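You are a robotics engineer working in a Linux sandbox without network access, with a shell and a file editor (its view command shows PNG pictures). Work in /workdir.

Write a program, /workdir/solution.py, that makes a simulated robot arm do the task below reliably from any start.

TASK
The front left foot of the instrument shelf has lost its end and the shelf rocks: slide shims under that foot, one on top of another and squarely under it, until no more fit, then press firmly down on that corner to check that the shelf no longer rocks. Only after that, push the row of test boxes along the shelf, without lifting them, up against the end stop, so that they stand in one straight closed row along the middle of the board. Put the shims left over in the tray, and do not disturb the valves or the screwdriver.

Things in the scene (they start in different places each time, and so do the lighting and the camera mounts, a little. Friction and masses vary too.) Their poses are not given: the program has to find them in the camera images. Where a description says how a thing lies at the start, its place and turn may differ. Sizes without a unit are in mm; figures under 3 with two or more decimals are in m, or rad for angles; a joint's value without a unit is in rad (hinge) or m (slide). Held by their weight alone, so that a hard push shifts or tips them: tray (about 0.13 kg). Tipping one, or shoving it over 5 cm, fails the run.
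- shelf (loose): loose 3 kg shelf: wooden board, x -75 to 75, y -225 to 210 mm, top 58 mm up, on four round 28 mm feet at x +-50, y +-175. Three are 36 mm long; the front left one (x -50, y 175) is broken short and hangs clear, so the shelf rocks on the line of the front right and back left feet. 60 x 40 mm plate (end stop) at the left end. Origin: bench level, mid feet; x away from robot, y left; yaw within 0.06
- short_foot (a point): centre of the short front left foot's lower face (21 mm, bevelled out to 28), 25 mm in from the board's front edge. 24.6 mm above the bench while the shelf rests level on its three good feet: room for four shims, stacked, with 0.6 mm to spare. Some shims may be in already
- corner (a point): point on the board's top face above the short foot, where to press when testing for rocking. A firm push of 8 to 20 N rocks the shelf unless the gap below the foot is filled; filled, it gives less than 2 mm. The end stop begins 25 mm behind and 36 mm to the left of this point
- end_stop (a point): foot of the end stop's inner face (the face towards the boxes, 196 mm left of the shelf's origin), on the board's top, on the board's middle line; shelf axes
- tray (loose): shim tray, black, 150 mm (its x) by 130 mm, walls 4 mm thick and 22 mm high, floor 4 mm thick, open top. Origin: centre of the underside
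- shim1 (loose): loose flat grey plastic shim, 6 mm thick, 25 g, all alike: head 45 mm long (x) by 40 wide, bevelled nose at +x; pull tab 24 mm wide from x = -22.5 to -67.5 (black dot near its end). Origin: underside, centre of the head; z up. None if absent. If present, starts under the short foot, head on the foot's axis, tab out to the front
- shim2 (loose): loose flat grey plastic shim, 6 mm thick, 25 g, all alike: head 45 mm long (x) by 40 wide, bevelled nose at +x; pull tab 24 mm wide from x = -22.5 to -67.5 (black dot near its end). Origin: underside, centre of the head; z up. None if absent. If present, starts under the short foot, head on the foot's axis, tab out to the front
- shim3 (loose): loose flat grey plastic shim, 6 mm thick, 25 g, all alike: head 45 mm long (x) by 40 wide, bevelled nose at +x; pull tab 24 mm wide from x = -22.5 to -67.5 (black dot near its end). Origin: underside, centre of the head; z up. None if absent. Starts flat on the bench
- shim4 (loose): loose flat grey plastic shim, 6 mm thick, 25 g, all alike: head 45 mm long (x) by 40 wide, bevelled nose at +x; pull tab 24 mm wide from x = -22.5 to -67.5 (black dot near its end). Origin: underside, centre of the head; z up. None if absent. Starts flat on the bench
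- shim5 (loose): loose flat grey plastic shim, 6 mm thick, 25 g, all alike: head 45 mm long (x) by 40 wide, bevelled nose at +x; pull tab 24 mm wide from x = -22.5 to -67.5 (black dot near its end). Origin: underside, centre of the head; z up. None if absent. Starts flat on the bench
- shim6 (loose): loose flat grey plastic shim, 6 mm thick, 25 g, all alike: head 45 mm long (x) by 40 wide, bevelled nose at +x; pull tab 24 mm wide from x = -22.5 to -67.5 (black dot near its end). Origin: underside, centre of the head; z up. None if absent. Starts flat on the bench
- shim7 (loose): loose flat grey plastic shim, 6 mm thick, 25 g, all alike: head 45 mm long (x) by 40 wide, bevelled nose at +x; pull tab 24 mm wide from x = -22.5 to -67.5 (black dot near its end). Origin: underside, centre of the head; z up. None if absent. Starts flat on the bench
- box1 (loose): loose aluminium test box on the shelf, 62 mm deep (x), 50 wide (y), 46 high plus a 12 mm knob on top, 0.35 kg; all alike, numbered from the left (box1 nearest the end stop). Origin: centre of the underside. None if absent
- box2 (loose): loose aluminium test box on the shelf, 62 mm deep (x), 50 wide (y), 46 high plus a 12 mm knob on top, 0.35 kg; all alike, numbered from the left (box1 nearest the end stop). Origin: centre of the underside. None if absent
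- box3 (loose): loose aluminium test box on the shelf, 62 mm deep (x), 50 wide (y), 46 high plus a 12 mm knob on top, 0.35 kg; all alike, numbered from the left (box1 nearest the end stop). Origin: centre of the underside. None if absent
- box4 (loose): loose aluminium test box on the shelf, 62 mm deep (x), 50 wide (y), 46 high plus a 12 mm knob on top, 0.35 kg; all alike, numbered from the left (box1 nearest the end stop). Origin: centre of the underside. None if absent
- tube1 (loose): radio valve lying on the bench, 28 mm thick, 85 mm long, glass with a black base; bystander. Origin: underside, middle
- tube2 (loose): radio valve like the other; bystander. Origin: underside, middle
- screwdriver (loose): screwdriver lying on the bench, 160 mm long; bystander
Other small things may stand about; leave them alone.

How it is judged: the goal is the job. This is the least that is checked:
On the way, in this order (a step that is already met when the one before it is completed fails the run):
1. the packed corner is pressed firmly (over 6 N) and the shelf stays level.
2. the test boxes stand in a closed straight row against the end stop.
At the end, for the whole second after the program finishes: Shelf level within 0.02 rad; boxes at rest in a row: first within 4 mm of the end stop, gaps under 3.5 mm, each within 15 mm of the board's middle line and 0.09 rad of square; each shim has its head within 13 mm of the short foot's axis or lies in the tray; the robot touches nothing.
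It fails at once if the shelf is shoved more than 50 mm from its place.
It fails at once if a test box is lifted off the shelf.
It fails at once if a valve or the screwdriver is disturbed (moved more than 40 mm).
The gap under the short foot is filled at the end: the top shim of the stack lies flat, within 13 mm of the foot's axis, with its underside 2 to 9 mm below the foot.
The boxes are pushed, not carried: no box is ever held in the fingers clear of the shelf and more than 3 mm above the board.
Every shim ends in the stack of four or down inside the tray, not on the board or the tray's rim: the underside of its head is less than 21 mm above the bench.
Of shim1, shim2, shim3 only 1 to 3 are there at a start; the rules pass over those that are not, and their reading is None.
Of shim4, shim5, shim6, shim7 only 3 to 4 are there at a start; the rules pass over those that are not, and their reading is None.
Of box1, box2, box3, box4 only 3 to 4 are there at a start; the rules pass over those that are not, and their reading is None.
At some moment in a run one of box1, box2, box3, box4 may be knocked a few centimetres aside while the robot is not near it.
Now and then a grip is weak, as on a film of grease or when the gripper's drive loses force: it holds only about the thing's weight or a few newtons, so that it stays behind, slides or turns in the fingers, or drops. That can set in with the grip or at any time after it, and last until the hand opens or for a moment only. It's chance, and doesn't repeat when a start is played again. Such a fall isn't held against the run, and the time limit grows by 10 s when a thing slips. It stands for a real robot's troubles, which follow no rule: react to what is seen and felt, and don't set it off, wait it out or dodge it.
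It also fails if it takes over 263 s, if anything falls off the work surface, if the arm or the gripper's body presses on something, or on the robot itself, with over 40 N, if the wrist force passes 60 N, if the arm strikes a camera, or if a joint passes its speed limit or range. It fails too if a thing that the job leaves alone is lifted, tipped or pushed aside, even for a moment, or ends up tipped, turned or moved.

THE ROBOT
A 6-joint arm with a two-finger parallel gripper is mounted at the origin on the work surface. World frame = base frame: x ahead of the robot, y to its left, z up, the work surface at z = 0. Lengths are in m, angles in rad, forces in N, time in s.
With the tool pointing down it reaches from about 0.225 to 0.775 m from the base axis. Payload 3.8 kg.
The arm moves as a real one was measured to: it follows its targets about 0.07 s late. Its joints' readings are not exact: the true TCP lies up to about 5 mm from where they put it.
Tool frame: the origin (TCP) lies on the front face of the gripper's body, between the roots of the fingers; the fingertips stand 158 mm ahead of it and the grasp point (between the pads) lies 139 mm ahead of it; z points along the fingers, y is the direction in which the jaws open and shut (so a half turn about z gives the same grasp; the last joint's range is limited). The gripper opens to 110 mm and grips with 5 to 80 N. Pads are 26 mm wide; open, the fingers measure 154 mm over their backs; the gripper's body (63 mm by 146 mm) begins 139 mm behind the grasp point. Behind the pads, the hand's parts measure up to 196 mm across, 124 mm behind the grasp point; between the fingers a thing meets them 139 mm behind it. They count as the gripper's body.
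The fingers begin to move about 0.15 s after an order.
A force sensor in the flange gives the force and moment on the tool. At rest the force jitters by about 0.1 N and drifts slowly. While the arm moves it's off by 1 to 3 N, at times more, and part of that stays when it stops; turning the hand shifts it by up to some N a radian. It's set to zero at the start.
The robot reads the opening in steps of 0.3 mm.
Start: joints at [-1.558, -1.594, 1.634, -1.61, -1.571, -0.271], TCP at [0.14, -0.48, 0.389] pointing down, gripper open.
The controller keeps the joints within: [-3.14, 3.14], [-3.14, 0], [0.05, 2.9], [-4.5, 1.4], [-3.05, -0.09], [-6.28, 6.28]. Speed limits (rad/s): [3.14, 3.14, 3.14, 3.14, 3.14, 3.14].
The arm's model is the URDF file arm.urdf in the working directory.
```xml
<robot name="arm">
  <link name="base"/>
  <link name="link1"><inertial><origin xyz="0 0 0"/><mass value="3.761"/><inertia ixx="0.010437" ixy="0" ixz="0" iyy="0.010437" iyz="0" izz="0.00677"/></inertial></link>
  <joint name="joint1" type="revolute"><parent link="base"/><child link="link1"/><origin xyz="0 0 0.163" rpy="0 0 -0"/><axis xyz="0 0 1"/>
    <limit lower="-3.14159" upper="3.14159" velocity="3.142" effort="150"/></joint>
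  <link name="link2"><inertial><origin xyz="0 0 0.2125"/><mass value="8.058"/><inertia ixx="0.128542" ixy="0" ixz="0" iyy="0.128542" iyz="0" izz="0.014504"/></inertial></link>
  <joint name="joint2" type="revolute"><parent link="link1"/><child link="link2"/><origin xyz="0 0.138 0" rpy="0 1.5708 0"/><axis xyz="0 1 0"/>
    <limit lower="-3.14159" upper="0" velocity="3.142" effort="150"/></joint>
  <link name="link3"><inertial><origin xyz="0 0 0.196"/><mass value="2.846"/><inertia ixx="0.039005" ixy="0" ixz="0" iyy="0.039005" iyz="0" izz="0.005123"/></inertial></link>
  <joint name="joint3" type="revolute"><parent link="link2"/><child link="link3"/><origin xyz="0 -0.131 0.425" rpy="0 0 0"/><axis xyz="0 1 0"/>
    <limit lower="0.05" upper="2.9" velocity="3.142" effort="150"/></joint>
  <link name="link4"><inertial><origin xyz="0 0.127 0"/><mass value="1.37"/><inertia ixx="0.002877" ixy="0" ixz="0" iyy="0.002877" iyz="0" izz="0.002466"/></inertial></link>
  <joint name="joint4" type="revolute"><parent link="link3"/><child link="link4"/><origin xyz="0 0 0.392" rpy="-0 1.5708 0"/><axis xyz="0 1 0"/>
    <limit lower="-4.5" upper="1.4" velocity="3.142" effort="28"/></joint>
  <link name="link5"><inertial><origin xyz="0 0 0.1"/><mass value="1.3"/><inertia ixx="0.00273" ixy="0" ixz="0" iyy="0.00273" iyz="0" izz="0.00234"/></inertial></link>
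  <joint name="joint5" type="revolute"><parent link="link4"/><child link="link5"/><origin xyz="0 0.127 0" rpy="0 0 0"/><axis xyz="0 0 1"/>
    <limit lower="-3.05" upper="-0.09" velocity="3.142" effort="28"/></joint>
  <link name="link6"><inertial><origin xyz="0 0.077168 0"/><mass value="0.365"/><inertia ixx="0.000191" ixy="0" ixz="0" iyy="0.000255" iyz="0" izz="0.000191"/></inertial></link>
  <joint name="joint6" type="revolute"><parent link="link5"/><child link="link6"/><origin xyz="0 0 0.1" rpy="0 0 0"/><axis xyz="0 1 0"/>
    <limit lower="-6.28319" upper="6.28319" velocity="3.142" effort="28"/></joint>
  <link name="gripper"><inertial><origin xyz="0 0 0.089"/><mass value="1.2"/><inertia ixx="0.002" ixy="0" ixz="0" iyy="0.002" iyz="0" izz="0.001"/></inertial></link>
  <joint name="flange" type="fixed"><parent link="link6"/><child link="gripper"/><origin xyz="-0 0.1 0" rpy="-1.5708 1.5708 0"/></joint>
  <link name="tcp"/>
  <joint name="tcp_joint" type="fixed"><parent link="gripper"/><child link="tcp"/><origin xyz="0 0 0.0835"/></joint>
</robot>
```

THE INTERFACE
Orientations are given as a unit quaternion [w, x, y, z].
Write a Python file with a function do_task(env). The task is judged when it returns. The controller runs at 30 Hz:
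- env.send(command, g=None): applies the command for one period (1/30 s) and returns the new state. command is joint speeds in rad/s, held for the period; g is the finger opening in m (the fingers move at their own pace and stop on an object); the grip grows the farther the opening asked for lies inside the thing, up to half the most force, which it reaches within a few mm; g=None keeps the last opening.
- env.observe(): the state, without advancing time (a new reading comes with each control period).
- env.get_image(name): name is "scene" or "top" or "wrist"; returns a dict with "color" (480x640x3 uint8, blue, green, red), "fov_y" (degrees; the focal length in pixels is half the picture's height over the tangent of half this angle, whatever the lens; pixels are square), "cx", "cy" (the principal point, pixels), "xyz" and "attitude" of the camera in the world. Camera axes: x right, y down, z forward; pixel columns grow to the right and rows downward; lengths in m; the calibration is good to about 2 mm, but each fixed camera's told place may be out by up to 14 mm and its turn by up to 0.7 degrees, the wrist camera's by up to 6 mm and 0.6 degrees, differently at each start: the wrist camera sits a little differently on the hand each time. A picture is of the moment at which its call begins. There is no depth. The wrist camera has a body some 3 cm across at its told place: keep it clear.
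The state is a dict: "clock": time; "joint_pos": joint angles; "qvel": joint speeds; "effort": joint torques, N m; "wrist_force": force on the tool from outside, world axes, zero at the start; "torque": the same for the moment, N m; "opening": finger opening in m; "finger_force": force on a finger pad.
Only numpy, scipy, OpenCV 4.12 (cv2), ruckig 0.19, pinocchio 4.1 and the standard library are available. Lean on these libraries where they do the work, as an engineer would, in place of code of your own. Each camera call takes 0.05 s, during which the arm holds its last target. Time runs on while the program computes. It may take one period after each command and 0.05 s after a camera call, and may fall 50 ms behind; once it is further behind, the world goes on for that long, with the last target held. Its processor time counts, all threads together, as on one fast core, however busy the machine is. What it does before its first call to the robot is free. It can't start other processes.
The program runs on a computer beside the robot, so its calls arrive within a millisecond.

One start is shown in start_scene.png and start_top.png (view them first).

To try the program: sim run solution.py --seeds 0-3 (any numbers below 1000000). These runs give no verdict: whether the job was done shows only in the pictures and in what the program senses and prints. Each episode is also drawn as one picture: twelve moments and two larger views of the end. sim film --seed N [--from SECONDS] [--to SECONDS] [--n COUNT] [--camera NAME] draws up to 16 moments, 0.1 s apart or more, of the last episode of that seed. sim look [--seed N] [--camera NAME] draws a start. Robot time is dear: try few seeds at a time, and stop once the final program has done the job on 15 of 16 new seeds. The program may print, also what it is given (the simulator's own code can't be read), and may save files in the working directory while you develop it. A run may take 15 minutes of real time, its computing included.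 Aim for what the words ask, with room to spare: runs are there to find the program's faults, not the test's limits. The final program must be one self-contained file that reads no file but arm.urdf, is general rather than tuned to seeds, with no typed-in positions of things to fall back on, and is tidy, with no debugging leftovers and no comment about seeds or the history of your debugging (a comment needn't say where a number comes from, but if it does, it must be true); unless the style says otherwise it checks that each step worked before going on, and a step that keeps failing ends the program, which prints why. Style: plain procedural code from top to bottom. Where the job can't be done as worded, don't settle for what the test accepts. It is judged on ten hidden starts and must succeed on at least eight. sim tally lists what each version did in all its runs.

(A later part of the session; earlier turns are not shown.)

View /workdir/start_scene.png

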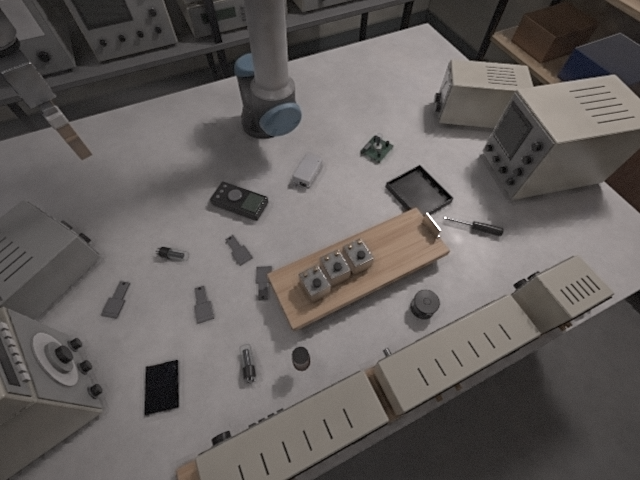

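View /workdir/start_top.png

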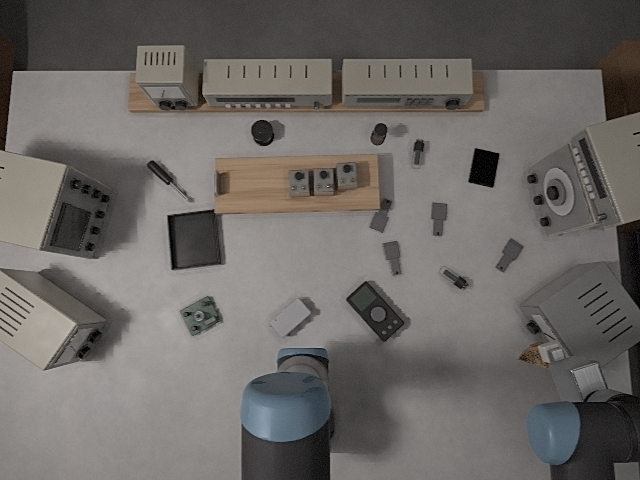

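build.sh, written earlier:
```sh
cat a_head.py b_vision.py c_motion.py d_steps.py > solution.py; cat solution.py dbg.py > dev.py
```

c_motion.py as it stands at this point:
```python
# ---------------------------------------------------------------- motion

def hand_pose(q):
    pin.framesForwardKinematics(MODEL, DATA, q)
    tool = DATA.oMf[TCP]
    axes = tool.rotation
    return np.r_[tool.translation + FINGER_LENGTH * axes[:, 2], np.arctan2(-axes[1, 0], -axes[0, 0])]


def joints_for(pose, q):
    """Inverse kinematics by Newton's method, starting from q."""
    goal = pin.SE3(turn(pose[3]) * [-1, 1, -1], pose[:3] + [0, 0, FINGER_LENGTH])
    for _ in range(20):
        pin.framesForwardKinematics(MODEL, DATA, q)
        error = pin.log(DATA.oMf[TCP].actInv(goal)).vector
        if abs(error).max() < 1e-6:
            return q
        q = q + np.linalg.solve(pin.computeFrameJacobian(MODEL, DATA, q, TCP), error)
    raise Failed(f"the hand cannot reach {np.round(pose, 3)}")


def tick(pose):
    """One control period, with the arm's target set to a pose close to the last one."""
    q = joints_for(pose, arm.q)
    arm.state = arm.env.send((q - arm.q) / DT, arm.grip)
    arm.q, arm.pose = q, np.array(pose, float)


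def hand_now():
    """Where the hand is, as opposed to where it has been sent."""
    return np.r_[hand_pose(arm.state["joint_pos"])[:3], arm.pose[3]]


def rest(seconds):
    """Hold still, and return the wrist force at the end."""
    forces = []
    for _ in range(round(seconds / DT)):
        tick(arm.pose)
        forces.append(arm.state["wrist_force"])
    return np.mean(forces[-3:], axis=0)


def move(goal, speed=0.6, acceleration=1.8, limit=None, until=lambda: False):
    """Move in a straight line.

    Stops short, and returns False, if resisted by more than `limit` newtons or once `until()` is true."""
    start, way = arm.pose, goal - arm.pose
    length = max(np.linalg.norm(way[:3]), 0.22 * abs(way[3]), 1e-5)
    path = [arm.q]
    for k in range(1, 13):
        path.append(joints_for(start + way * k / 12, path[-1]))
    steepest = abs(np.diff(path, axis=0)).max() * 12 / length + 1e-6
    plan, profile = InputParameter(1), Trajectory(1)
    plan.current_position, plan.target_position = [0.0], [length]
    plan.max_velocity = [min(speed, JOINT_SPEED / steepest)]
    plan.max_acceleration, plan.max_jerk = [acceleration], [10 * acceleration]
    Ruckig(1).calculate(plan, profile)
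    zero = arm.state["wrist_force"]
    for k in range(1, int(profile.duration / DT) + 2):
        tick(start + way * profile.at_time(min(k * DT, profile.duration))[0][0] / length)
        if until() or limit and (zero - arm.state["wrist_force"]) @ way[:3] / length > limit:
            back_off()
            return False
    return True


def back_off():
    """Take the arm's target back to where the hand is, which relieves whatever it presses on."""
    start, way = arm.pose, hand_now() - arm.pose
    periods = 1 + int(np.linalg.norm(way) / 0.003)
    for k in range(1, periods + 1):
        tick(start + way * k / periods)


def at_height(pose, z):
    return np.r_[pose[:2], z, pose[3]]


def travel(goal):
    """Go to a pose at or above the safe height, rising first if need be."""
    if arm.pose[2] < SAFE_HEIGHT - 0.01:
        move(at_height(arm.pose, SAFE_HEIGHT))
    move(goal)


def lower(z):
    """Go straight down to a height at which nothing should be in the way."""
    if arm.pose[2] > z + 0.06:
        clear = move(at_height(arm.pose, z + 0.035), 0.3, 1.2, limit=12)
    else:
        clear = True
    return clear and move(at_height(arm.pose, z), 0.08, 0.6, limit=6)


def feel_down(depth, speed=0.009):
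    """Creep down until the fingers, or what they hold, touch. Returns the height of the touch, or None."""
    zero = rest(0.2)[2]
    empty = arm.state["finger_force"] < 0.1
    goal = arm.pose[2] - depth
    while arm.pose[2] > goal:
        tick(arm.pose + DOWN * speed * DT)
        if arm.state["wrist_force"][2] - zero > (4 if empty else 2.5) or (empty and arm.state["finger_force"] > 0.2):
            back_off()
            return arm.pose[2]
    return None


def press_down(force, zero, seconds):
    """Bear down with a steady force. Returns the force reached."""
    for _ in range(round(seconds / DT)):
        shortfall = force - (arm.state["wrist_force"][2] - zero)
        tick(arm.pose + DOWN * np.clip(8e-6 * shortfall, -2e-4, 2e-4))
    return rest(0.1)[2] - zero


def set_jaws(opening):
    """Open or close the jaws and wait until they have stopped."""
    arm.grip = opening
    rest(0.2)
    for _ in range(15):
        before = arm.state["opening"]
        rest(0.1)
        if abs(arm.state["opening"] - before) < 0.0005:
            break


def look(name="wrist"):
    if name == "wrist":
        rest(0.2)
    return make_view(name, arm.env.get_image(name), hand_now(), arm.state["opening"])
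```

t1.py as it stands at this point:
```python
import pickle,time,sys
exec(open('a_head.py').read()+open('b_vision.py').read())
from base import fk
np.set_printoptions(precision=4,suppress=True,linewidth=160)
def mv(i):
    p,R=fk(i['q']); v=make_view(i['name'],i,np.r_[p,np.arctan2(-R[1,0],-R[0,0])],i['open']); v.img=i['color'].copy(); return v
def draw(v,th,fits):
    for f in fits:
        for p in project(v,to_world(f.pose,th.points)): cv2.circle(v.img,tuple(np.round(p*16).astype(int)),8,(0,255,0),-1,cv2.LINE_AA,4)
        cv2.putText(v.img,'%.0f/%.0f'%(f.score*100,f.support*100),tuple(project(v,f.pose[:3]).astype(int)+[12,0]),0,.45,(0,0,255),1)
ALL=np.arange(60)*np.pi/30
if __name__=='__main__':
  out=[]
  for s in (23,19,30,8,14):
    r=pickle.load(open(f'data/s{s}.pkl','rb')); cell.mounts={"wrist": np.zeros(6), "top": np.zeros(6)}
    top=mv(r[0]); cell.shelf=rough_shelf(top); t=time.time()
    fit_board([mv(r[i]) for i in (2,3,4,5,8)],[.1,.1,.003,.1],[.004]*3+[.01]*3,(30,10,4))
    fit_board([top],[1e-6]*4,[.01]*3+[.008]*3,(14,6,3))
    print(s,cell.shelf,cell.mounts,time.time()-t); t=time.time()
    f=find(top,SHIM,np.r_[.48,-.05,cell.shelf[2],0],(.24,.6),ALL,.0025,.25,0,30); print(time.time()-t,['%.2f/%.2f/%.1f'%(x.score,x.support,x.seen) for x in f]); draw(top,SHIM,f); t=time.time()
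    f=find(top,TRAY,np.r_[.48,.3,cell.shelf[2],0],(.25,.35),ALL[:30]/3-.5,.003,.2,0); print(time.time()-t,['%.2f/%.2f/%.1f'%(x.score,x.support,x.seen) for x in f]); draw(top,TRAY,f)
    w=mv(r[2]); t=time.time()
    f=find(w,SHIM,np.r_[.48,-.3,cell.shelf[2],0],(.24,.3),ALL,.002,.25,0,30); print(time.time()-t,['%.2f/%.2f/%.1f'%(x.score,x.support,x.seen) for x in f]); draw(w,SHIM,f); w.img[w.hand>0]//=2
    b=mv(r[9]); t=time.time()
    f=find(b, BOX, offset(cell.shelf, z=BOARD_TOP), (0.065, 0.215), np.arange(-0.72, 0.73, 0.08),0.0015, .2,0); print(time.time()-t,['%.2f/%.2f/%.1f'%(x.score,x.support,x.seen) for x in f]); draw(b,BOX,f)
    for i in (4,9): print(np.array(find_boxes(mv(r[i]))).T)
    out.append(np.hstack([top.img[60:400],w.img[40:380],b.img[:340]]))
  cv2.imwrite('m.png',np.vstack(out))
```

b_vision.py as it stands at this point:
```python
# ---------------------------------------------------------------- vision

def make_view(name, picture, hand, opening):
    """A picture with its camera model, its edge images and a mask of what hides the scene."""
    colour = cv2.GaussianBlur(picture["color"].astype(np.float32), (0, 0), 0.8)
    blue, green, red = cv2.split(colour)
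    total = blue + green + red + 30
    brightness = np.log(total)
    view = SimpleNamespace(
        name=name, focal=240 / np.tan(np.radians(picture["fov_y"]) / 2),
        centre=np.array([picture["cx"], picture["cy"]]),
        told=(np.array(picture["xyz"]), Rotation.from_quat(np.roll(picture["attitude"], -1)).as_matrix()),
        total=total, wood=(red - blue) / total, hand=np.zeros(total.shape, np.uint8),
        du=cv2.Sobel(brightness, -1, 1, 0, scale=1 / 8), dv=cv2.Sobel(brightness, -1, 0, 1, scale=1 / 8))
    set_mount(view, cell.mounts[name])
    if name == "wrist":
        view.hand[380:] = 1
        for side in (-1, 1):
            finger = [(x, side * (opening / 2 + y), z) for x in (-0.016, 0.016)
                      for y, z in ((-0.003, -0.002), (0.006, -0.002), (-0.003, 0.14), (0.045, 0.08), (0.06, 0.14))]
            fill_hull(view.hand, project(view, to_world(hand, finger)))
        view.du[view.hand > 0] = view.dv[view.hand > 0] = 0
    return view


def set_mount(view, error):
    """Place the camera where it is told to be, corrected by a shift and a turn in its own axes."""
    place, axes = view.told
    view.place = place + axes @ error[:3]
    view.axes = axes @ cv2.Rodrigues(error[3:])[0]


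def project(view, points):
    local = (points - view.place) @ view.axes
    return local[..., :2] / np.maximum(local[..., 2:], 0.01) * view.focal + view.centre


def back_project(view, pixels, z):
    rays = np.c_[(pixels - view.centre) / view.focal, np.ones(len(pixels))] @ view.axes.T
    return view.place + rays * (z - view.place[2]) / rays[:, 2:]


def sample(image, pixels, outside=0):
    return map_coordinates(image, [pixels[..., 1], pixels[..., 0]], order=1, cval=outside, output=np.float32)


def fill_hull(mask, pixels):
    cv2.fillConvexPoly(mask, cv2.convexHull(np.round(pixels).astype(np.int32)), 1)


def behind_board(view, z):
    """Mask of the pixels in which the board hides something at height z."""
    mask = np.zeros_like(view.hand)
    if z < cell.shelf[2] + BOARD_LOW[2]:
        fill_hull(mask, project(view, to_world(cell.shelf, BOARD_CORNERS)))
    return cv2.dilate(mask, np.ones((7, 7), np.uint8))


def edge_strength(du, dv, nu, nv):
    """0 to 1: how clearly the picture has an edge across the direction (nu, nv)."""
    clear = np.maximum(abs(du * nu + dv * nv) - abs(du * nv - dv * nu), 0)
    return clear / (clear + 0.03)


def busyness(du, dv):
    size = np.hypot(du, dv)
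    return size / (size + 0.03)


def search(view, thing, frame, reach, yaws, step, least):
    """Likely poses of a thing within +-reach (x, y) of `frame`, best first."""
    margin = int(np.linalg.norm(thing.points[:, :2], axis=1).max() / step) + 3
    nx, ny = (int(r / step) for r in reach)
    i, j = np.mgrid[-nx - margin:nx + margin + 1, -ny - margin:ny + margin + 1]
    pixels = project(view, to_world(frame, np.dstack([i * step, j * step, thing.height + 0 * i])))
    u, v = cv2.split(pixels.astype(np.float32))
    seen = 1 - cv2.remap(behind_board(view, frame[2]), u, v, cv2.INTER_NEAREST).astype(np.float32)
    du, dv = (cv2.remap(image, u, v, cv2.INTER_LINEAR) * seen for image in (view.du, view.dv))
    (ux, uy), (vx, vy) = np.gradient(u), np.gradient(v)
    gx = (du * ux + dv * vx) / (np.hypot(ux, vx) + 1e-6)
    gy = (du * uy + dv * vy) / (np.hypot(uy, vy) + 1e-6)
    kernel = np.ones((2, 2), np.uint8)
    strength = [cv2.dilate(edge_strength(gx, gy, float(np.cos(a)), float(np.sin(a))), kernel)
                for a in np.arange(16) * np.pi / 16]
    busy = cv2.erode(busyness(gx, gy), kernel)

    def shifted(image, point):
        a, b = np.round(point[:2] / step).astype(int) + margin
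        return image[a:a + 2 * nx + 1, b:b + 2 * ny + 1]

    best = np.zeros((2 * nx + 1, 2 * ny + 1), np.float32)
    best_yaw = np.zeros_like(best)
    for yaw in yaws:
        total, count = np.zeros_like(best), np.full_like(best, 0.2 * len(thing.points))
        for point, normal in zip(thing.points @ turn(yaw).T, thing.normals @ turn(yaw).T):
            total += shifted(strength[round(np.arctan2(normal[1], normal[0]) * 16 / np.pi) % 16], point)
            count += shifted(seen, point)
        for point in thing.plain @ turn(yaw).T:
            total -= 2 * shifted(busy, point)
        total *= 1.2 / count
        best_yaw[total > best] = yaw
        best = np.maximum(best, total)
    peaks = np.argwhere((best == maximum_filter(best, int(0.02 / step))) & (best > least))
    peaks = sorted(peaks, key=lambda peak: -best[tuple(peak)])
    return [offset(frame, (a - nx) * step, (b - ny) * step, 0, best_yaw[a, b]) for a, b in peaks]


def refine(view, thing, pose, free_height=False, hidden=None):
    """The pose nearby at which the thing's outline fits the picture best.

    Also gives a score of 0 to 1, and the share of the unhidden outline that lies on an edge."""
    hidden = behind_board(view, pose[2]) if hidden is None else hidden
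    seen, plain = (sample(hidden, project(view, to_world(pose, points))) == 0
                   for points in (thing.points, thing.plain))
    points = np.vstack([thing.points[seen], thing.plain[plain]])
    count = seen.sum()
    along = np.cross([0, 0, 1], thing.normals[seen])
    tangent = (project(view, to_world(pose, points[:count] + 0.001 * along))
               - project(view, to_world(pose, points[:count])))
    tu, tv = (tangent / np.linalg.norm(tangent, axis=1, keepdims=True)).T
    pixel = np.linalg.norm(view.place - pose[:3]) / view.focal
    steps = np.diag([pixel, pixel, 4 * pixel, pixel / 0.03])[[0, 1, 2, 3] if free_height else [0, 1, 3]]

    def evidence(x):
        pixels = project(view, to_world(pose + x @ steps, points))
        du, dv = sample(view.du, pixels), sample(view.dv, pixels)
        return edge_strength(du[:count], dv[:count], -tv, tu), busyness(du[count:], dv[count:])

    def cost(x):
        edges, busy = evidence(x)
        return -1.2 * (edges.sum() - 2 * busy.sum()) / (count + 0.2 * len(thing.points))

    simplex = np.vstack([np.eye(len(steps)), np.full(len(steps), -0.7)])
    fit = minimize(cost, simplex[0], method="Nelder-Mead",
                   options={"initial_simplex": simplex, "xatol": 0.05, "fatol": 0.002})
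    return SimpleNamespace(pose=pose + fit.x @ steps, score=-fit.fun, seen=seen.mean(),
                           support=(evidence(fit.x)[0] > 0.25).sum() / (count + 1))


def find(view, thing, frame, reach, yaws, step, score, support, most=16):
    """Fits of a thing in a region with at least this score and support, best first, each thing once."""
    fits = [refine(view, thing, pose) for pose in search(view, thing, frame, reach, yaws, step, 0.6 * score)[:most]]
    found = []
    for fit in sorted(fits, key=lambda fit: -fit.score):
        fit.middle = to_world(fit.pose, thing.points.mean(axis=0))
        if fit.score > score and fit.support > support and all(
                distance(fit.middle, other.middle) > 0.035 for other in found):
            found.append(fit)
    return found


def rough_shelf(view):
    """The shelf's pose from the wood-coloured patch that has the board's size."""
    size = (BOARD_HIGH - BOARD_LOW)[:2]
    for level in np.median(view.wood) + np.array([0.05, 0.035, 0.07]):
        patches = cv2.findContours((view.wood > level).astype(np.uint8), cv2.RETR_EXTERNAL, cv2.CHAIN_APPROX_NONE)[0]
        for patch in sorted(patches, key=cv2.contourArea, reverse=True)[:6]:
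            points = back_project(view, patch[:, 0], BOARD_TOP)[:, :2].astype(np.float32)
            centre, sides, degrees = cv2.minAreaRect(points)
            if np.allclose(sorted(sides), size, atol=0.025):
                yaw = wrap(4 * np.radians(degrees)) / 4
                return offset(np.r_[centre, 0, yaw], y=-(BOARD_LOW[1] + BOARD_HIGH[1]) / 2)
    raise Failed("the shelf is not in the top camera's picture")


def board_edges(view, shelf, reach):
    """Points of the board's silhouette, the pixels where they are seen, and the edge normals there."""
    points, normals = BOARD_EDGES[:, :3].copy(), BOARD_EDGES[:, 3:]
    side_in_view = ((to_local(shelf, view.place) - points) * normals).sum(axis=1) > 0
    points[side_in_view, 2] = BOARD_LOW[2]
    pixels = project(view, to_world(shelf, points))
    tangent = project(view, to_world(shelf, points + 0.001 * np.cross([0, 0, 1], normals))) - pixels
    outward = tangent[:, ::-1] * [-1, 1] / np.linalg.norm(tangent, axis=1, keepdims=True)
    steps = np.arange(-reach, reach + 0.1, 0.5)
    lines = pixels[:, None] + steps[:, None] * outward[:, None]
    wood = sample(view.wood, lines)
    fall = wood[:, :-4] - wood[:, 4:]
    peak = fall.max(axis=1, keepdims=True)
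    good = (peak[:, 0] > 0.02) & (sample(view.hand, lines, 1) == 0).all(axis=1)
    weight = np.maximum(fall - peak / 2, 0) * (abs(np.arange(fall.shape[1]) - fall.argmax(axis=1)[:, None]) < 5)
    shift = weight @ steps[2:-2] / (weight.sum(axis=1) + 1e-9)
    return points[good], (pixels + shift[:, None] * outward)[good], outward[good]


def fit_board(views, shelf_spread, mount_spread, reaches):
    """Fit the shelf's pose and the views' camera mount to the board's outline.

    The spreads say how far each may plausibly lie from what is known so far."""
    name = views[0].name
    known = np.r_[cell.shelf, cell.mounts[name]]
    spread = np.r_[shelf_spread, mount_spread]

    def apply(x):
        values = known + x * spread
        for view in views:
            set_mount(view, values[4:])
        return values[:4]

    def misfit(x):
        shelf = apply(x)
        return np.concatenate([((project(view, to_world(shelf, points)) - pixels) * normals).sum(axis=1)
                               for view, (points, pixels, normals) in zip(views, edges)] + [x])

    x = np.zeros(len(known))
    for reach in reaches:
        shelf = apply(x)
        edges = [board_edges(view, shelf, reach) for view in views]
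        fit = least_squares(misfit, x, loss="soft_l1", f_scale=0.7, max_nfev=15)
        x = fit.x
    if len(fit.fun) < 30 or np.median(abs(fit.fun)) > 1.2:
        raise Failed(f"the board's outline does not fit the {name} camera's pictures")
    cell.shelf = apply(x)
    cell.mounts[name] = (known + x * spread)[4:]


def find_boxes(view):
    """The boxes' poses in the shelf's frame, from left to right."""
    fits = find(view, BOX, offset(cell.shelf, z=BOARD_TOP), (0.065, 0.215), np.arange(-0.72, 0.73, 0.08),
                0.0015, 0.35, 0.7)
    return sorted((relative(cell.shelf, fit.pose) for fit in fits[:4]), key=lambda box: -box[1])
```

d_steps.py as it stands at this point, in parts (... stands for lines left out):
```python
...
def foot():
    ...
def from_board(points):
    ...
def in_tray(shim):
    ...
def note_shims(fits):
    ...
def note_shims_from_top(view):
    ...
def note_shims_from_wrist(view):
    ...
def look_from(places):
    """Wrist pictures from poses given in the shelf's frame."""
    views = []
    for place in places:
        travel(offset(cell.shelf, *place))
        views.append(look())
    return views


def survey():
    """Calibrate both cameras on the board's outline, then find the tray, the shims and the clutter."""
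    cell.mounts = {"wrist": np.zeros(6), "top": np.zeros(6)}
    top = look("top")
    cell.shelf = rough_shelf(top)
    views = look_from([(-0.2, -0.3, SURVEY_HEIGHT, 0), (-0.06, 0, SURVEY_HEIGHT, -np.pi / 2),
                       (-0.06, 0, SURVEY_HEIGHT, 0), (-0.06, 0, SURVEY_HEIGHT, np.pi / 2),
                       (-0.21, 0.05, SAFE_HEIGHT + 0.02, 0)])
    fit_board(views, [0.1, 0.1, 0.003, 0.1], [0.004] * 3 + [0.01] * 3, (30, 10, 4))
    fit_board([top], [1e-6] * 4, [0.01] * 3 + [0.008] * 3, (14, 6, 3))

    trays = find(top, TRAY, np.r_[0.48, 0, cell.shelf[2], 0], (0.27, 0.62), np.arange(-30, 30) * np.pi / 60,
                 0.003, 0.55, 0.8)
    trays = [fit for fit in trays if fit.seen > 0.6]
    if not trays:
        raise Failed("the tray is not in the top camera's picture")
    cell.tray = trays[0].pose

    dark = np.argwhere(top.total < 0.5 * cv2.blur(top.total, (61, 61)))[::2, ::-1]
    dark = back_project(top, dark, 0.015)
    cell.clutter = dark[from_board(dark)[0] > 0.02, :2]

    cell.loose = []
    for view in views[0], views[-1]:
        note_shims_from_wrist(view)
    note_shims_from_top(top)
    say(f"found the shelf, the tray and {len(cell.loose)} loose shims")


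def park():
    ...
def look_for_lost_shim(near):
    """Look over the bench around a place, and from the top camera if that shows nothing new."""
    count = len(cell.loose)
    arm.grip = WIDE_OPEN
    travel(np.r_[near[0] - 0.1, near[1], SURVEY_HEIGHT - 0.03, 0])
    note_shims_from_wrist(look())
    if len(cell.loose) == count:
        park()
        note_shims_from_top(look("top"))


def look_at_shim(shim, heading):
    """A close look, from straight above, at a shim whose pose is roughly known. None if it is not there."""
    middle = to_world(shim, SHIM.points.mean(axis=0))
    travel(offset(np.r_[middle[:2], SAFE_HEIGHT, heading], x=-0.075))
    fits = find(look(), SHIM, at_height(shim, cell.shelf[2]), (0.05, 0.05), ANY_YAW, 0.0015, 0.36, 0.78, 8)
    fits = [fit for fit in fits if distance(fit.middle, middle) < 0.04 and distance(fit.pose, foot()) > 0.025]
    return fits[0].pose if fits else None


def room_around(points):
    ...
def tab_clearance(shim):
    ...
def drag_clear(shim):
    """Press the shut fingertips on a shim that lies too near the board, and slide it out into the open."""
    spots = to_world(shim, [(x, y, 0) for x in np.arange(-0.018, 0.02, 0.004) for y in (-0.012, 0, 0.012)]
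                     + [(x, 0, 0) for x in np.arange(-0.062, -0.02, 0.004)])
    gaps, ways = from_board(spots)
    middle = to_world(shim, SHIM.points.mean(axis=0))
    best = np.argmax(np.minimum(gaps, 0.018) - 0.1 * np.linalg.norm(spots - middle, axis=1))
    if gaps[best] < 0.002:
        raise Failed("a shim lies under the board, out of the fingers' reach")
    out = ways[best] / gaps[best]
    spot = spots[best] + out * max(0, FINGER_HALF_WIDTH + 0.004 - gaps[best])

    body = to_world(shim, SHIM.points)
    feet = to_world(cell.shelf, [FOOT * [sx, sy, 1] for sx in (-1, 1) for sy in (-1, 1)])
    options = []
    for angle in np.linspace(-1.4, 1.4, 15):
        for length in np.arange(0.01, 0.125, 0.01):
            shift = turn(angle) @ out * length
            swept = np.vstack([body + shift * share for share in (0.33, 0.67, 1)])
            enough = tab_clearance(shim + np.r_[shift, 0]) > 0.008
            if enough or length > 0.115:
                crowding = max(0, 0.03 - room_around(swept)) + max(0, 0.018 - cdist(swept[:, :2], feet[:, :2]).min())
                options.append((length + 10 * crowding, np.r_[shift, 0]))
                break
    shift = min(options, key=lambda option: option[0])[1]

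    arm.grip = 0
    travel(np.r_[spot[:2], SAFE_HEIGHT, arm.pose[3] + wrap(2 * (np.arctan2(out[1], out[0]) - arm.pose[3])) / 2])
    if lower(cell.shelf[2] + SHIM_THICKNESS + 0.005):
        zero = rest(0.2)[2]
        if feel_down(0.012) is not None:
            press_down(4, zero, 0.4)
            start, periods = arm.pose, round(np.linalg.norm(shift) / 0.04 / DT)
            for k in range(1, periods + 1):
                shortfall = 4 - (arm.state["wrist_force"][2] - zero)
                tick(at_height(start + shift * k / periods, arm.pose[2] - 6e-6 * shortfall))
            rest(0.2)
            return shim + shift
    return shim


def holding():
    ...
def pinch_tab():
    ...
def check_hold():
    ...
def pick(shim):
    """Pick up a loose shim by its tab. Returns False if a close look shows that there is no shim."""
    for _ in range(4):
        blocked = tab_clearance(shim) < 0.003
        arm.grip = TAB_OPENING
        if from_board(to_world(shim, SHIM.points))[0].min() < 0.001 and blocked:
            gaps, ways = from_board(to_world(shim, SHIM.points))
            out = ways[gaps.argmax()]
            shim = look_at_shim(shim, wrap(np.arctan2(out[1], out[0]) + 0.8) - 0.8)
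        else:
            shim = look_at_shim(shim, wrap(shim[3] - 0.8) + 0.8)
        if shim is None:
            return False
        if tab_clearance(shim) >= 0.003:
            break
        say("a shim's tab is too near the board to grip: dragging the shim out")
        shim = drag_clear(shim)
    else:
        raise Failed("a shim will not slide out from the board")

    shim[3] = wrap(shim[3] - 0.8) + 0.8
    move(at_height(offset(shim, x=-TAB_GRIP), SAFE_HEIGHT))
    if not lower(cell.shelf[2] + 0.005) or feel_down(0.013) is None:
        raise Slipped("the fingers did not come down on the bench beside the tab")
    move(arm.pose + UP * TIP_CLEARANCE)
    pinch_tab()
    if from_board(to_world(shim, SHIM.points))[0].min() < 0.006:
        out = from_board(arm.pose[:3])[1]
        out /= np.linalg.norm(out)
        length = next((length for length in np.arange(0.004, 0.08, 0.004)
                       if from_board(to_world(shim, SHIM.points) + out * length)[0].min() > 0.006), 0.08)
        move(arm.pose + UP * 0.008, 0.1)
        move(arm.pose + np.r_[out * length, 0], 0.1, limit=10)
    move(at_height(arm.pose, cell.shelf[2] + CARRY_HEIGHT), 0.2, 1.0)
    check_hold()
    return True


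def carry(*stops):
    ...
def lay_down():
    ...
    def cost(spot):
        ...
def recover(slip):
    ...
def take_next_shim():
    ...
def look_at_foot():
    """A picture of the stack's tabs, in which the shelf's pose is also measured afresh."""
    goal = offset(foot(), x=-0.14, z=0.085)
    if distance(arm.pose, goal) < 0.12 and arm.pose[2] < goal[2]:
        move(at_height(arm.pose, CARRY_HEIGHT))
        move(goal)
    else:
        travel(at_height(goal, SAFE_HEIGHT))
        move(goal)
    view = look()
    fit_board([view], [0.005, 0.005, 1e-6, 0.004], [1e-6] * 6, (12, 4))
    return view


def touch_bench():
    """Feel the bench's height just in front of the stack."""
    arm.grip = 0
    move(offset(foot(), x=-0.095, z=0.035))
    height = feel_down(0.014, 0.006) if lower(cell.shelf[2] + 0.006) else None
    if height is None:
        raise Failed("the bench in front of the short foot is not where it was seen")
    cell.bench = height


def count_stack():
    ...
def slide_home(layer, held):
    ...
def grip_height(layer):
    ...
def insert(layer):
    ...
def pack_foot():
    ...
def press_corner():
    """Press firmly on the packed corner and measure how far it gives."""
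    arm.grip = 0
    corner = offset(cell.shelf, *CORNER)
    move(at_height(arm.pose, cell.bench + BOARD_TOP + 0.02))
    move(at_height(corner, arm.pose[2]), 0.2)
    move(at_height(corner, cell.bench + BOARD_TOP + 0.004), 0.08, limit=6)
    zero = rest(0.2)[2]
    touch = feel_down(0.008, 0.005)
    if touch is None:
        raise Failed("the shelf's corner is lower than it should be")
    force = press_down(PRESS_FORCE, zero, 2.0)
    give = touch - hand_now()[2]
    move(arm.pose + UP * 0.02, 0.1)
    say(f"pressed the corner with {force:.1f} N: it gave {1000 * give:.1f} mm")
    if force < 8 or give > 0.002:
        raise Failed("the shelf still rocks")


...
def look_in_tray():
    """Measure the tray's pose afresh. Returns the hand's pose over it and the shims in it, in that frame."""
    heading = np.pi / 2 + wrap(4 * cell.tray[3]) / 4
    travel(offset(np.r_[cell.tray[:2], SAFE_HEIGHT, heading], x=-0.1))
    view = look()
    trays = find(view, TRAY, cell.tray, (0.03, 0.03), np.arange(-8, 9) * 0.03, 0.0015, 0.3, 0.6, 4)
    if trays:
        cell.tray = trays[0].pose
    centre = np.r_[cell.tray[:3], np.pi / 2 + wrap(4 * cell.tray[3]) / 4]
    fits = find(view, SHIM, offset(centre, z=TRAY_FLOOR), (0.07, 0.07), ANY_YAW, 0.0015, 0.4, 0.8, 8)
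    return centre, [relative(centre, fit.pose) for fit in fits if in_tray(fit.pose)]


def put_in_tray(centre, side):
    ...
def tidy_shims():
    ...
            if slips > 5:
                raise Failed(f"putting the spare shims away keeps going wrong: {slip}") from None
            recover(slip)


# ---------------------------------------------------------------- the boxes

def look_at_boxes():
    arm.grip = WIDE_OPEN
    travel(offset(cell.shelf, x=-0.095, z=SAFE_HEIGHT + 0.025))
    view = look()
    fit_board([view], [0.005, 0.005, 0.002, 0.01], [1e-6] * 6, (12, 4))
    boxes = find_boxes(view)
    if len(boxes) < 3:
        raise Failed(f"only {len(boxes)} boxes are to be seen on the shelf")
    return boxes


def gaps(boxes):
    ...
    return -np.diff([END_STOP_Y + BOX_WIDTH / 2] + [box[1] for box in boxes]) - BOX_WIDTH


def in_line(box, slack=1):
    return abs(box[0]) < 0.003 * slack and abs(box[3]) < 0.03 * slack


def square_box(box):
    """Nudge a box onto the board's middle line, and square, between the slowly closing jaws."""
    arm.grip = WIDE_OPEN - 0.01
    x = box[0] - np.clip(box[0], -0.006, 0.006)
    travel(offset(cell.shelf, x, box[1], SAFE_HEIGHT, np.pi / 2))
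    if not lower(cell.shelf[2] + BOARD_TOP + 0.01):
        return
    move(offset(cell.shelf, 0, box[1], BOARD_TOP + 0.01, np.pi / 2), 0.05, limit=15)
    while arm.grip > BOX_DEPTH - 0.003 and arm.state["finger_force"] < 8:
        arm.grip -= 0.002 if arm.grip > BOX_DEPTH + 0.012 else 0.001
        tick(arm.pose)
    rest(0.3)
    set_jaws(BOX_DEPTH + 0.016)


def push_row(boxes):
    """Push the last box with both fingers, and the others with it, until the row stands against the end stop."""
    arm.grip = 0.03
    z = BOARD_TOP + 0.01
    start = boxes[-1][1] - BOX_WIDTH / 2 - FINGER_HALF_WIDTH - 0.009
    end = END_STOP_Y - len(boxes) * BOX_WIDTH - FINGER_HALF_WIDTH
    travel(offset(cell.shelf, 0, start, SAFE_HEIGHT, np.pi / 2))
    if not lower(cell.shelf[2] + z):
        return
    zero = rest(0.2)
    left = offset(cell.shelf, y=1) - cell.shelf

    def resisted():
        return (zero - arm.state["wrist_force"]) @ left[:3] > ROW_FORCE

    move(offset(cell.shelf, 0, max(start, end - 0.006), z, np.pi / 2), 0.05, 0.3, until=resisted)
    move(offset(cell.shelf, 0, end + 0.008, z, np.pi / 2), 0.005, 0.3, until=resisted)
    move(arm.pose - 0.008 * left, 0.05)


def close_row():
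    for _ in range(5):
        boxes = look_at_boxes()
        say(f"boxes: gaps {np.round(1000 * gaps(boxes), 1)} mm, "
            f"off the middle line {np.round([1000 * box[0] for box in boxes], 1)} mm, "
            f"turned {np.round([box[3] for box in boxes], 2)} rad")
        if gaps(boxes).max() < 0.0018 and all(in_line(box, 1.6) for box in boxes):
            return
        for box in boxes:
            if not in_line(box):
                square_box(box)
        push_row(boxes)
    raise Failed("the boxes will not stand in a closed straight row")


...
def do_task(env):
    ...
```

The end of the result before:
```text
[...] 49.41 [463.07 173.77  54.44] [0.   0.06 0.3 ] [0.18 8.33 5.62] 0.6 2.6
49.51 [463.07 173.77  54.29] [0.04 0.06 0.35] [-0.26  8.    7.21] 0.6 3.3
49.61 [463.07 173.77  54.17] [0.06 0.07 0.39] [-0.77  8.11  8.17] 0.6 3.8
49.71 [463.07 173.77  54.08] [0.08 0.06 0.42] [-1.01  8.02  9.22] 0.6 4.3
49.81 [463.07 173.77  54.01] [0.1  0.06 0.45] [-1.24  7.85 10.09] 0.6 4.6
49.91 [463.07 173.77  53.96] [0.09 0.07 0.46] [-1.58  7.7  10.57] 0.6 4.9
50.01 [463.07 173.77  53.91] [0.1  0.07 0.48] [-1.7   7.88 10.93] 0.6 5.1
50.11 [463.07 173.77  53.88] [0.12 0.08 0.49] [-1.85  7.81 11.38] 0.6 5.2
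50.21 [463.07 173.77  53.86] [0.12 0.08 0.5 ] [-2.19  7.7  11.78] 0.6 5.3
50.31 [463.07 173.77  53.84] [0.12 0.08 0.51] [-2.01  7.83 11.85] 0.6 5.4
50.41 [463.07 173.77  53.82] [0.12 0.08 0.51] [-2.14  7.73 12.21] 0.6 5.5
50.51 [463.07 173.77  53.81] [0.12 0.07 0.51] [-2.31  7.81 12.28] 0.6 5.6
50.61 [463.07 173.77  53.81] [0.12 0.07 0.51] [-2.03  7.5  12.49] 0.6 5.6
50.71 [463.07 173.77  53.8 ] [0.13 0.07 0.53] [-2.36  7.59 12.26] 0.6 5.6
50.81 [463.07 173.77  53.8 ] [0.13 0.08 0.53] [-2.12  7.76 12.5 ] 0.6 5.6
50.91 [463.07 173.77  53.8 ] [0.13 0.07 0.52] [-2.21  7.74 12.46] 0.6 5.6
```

```bash
cd /workdir; cat > ed.py <<'EOF'
def sub(f,*pairs):
    s=open(f).read()
    for a,b in zip(pairs[::2],pairs[1::2]):
        assert s.count(a)==1,(s.count(a),a)
        s=s.replace(a,b)
    open(f,'w').write(s)
def between(f,a,b,new):
    s=open(f).read(); i=s.index(a); j=s.index(b,i); open(f,'w').write(s[:i]+new+s[j:])
EOF
python3 - <<'EOF'
from ed import *
between('c_motion.py','def travel','def feel_down','''def travel(goal, opening):
    """Go to a pose at or above the safe height. The jaws change only once the fingers are up there."""
    if arm.pose[2] < SAFE_HEIGHT - 0.01:
        move(at_height(arm.pose, SAFE_HEIGHT))
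    arm.grip = opening
    move(goal)


def lower(z):
    """Go straight down to a height at which nothing should be in the way. False if something is."""
    if arm.pose[2] > z + 0.08 and not move(at_height(arm.pose, z + 0.055), 0.3, 1.2, limit=12):
        return False
    return move(at_height(arm.pose, z), 0.08, 0.6, limit=6)


''')
between('b_vision.py','def behind_board','def edge_strength','''def behind_board(view, thing):
    """Mask of the pixels in which the board may hide part of a thing. Only a shim can lie under it."""
    mask = np.zeros_like(view.hand)
    if thing is SHIM:
        fill_hull(mask, project(view, to_world(cell.shelf, BOARD_CORNERS)))
    return cv2.dilate(mask, np.ones((7, 7), np.uint8))


''')
sub('b_vision.py','behind_board(view, frame[2])','behind_board(view, thing)','behind_board(view, pose[2])','behind_board(view, thing)')
sub('d_steps.py',
'travel(offset(cell.shelf, *place))','travel(offset(cell.shelf, *place), WIDE_OPEN)',
'    trays = [fit for fit in trays if fit.seen > 0.6]\n','',
'''    arm.grip = WIDE_OPEN
    travel(np.r_[near[0] - 0.1, near[1], SURVEY_HEIGHT - 0.03, 0])''','''    travel(np.r_[near[0] - 0.1, near[1], SURVEY_HEIGHT - 0.03, 0], WIDE_OPEN)''',
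'heading], x=-0.075))','heading], x=-0.075), TAB_OPENING)',
'''    arm.grip = 0
    travel(np.r_[spot[:2], SAFE_HEIGHT, arm.pose[3] + wrap(2 * (np.arctan2(out[1], out[0]) - arm.pose[3])) / 2])''',
'''    travel(np.r_[spot[:2], SAFE_HEIGHT, arm.pose[3] + wrap(2 * (np.arctan2(out[1], out[0]) - arm.pose[3])) / 2], 0)''',
'''        arm.grip = TAB_OPENING
''','',
'travel(at_height(goal, SAFE_HEIGHT))','travel(at_height(goal, SAFE_HEIGHT), TAB_OPENING)',
'heading], x=-0.1))','heading], x=-0.1), TAB_OPENING)',
'''    arm.grip = WIDE_OPEN
    travel(offset(cell.shelf, x=-0.095, z=SAFE_HEIGHT + 0.025))''','''    travel(offset(cell.shelf, x=-0.095, z=SAFE_HEIGHT + 0.025), WIDE_OPEN)''',
'''    arm.grip = 0.03
''','',
'travel(offset(cell.shelf, 0, start, SAFE_HEIGHT, np.pi / 2))','travel(offset(cell.shelf, 0, start, SAFE_HEIGHT, np.pi / 2), 0.03)',
'give > 0.002:','give > 0.0025:  # 2 mm, and what the fingers themselves give',
'''        for box in boxes:
            if not in_line(box):
                square_box(box)
        push_row(boxes)
''','''        for index in range(len(boxes)):
            if not in_line(boxes[index]):
                square_box(boxes[index], index)
                if not in_line(boxes[index], 5):  # so large a move may have shifted its neighbours
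                    boxes = look_at_boxes(len(boxes))
        push_row(boxes)
''',
'def look_at_boxes():','def look_at_boxes(count=3):','if len(boxes) < 3:','if len(boxes) < count:',
'start = boxes[-1][1] - BOX_WIDTH / 2 - FINGER_HALF_WIDTH - 0.009','start = boxes[-1][1] - BOX_WIDTH / 2 - FINGER_HALF_WIDTH - 0.014',
)
between('d_steps.py','def square_box','def push_row','''def square_box(box, index):
    """Close the jaws until they just meet a box, and steer it over the board onto the middle line, square."""
    z = BOARD_TOP + 0.01
    travel(offset(cell.shelf, box[0], box[1], SAFE_HEIGHT, np.pi / 2 + box[3]), BOX_DEPTH + 0.024)
    if not lower(cell.shelf[2] + z):
        return
    set_jaws(BOX_DEPTH + 0.006)
    set_jaws(BOX_DEPTH - 0.0005)
    y = min(box[1], END_STOP_Y - (index + 0.5) * (BOX_WIDTH + 0.0005))
    move(offset(cell.shelf, 0, y, z, np.pi / 2), 0.05, 0.4, limit=14)
    rest(0.1)
    set_jaws(BOX_DEPTH + 0.016)


''')
EOF
sh build.sh; sim run dev.py --seeds 1,2,30,28
```

```text
seed 1: ran (130.18 s, 1.8 s of it while the program computed)
  peaks (forces smoothed over 0.04 s; joint_speed as a share of its limit): {'wrist_N': 13.35, 'joint_speed': 0.76}
  printed:
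    [  6.7 s] found the shelf, the tray and 5 loose shims
    [ 14.3 s] 2 shims are under the foot already
    [ 28.2 s] shim 3 lies 1.7 mm from the foot's axis, turned 0.00 rad
    [ 44.8 s] shim 4 lies 1.9 mm from the foot's axis, turned 0.01 rad
    [ 46.6 s] the stack is 4 shims high and no more fit
    [ 51.6 s] pressed the corner with 11.8 N: it gave 1.2 mm
    [ 68.2 s] a spare shim is in the tray
    [ 82.6 s] a spare shim is in the tray
    [ 96.8 s] a spare shim is in the tray
    [ 98.1 s] boxes: gaps [114.   -5.  103.5] mm, off the middle line [  0.1 -33.5   4.3] mm, turned [-0.33 -0.24  0.02] rad
    [126.2 s] boxes: gaps [-0.1  0.8  0.1] mm, off the middle line [-3.9 -3.8 -3.8] mm, turned [-0.    0.02 -0.02] rad
    [128.4 s] done
    rec 2870_-343
seed 2: ran (142.12 s, 2.5 s of it while the program computed)
  peaks (forces smoothed over 0.04 s; joint_speed as a share of its limit): {'wrist_N': 13.29, 'joint_speed': 0.76}
  printed:
    [  6.8 s] found the shelf, the tray and 7 loose shims
    [ 15.0 s] 0 shims are under the foot already
    [ 28.1 s] shim 1 lies 0.9 mm from the foot's axis, turned -0.01 rad
    [ 45.0 s] shim 2 lies 1.5 mm from the foot's axis, turned -0.02 rad
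    [ 60.8 s] shim 3 lies 1.9 mm from the foot's axis, turned 0.01 rad
    [ 76.9 s] shim 4 lies 1.5 mm from the foot's axis, turned 0.01 rad
    [ 78.6 s] the stack is 4 shims high and no more fit
    [ 83.7 s] pressed the corner with 11.6 N: it gave 1.2 mm
    [ 91.6 s] boxes: gaps [124.2  13.8   5.8  -1.5] mm, off the middle line [  4.8   1.5   7.2 -20.3] mm, turned [-0.02 -0.   -0.2  -0.11] rad
    [118.0 s] boxes: gaps [-0.4  0.3  1.3 -0.4] mm, off the middle line [0.3 1.5 0.4 0.1] mm, turned [ 0.01  0.    0.   -0.  ] rad
    [128.0 s] boxes: gaps [-0.4  0.5  0.7  0.3] mm, off the middle line [0.3 1.6 0.6 0.2] mm, turned [0.01 0.01 0.02 0.  ] rad
    [135.1 s] boxes: gaps [-0.3  0.3  1.3 -0.3] mm, off the middle line [0.3 1.6 0.5 0.1] mm, turned [ 0.01 -0.   -0.    0.01] rad
    [140.7 s] stopped: the last check from the top camera keeps finding something out of place
    rec 3054_-211
seed 30: ran (189.83 s, 1.42 s of it while the program computed)
  peaks (forces smoothed over 0.04 s; joint_speed as a share of its limit): {'wrist_N': 13.83, 'joint_speed': 0.76}
  printed:
    [  6.7 s] found the shelf, the tray and 5 loose shims
    [ 14.5 s] 1 shims are under the foot already
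    [ 27.5 s] shim 2 lies 2.4 mm from the foot's axis, turned 0.00 rad
    [ 42.9 s] shim 3 lies 2.7 mm from the foot's axis, turned 0.00 rad
    [ 58.5 s] shim 4 lies 2.2 mm from the foot's axis, turned -0.02 rad
    [ 60.3 s] the stack is 4 shims high and no more fit
    [ 65.3 s] pressed the corner with 11.7 N: it gave 1.3 mm
    [ 69.5 s] a shim's tab is too near the board to grip: dragging the shim out
    [ 91.7 s] a spare shim is in the tray
    [ 96.1 s] boxes: gaps [192.2   6.6  18.2] mm, off the middle line [-8.7  5.3 -4.2] mm, turned [-0.06  0.02 -0.04] rad
    [118.6 s] boxes: gaps [-1.6  2.8 -1.2] mm, off the middle line [-4.5 -3.9 -3.8] mm, turned [ 0.    0.01 -0.  ] rad
    [136.4 s] boxes: gaps [ 1.1  0.1 -1.1] mm, off the middle line [-5.  -4.5 -3.8] mm, turned [0.03 0.01 0.01] rad
    [154.3 s] boxes: gaps [ 0.5 -1.2  2.8] mm, off the middle line [-6.6 -6.2 -4.3] mm, turned [0.01 0.   0.03] rad
    [172.3 s] boxes: gaps [ 0.9 -0.2  1.1] mm, off the middle line [-4.8 -5.  -4. ] mm, turned [ 0.02 -0.04  0.  ] rad
    [188.5 s] stopped: the boxes will not stand in a closed straight row
    rec 2995_-591
seed 28: ran (140.79 s, 1.84 s of it while the program computed)
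  peaks (forces smoothed over 0.04 s; joint_speed as a share of its limit): {'wrist_N': 4.8, 'joint_speed': 0.76}
  printed:
    [  6.8 s] found the shelf, the tray and 5 loose shims
    [ 14.9 s] 1 shims are under the foot already
    [ 22.4 s] the shim has moved in the fingers: looking for it to take it again
    [ 34.6 s] the shim has moved in the fingers: looking for it to take it again
    [ 46.5 s] the shim has moved in the fingers: looking for it to take it again
    [ 65.3 s] shim 2 lies 3.7 mm from the foot's axis, turned -0.00 rad
    [ 72.0 s] the shim has moved in the fingers: looking for it to take it again
    [ 90.6 s] shim 3 lies 4.1 mm from the foot's axis, turned -0.03 rad
    [ 95.4 s] shim 3 lies 2.0 mm from the foot's axis, turned 0.00 rad
    [102.3 s] the shim has moved in the fingers: looking for it to take it again
    [121.3 s] shim 4 lies 4.9 mm from the foot's axis, turned -0.04 rad
    [126.1 s] shim 4 lies 6.9 mm from the foot's axis, turned 0.01 rad
    [131.0 s] shim 4 lies 6.9 mm from the foot's axis, turned -0.03 rad
    [135.8 s] shim 4 lies 6.5 mm from the foot's axis, turned -0.01 rad
    [139.5 s] stopped: shim 4 will not go squarely under the foot
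    rec 3186_-385
seed 1 drawn, picture: /workdir/pics/film_14_1.png
seed 2 drawn, picture: /workdir/pics/film_14_2.png
seed 28 drawn, picture: /workdir/pics/film_14_28.png
seed 30 drawn, picture: /workdir/pics/film_14_30.png
4 run
```

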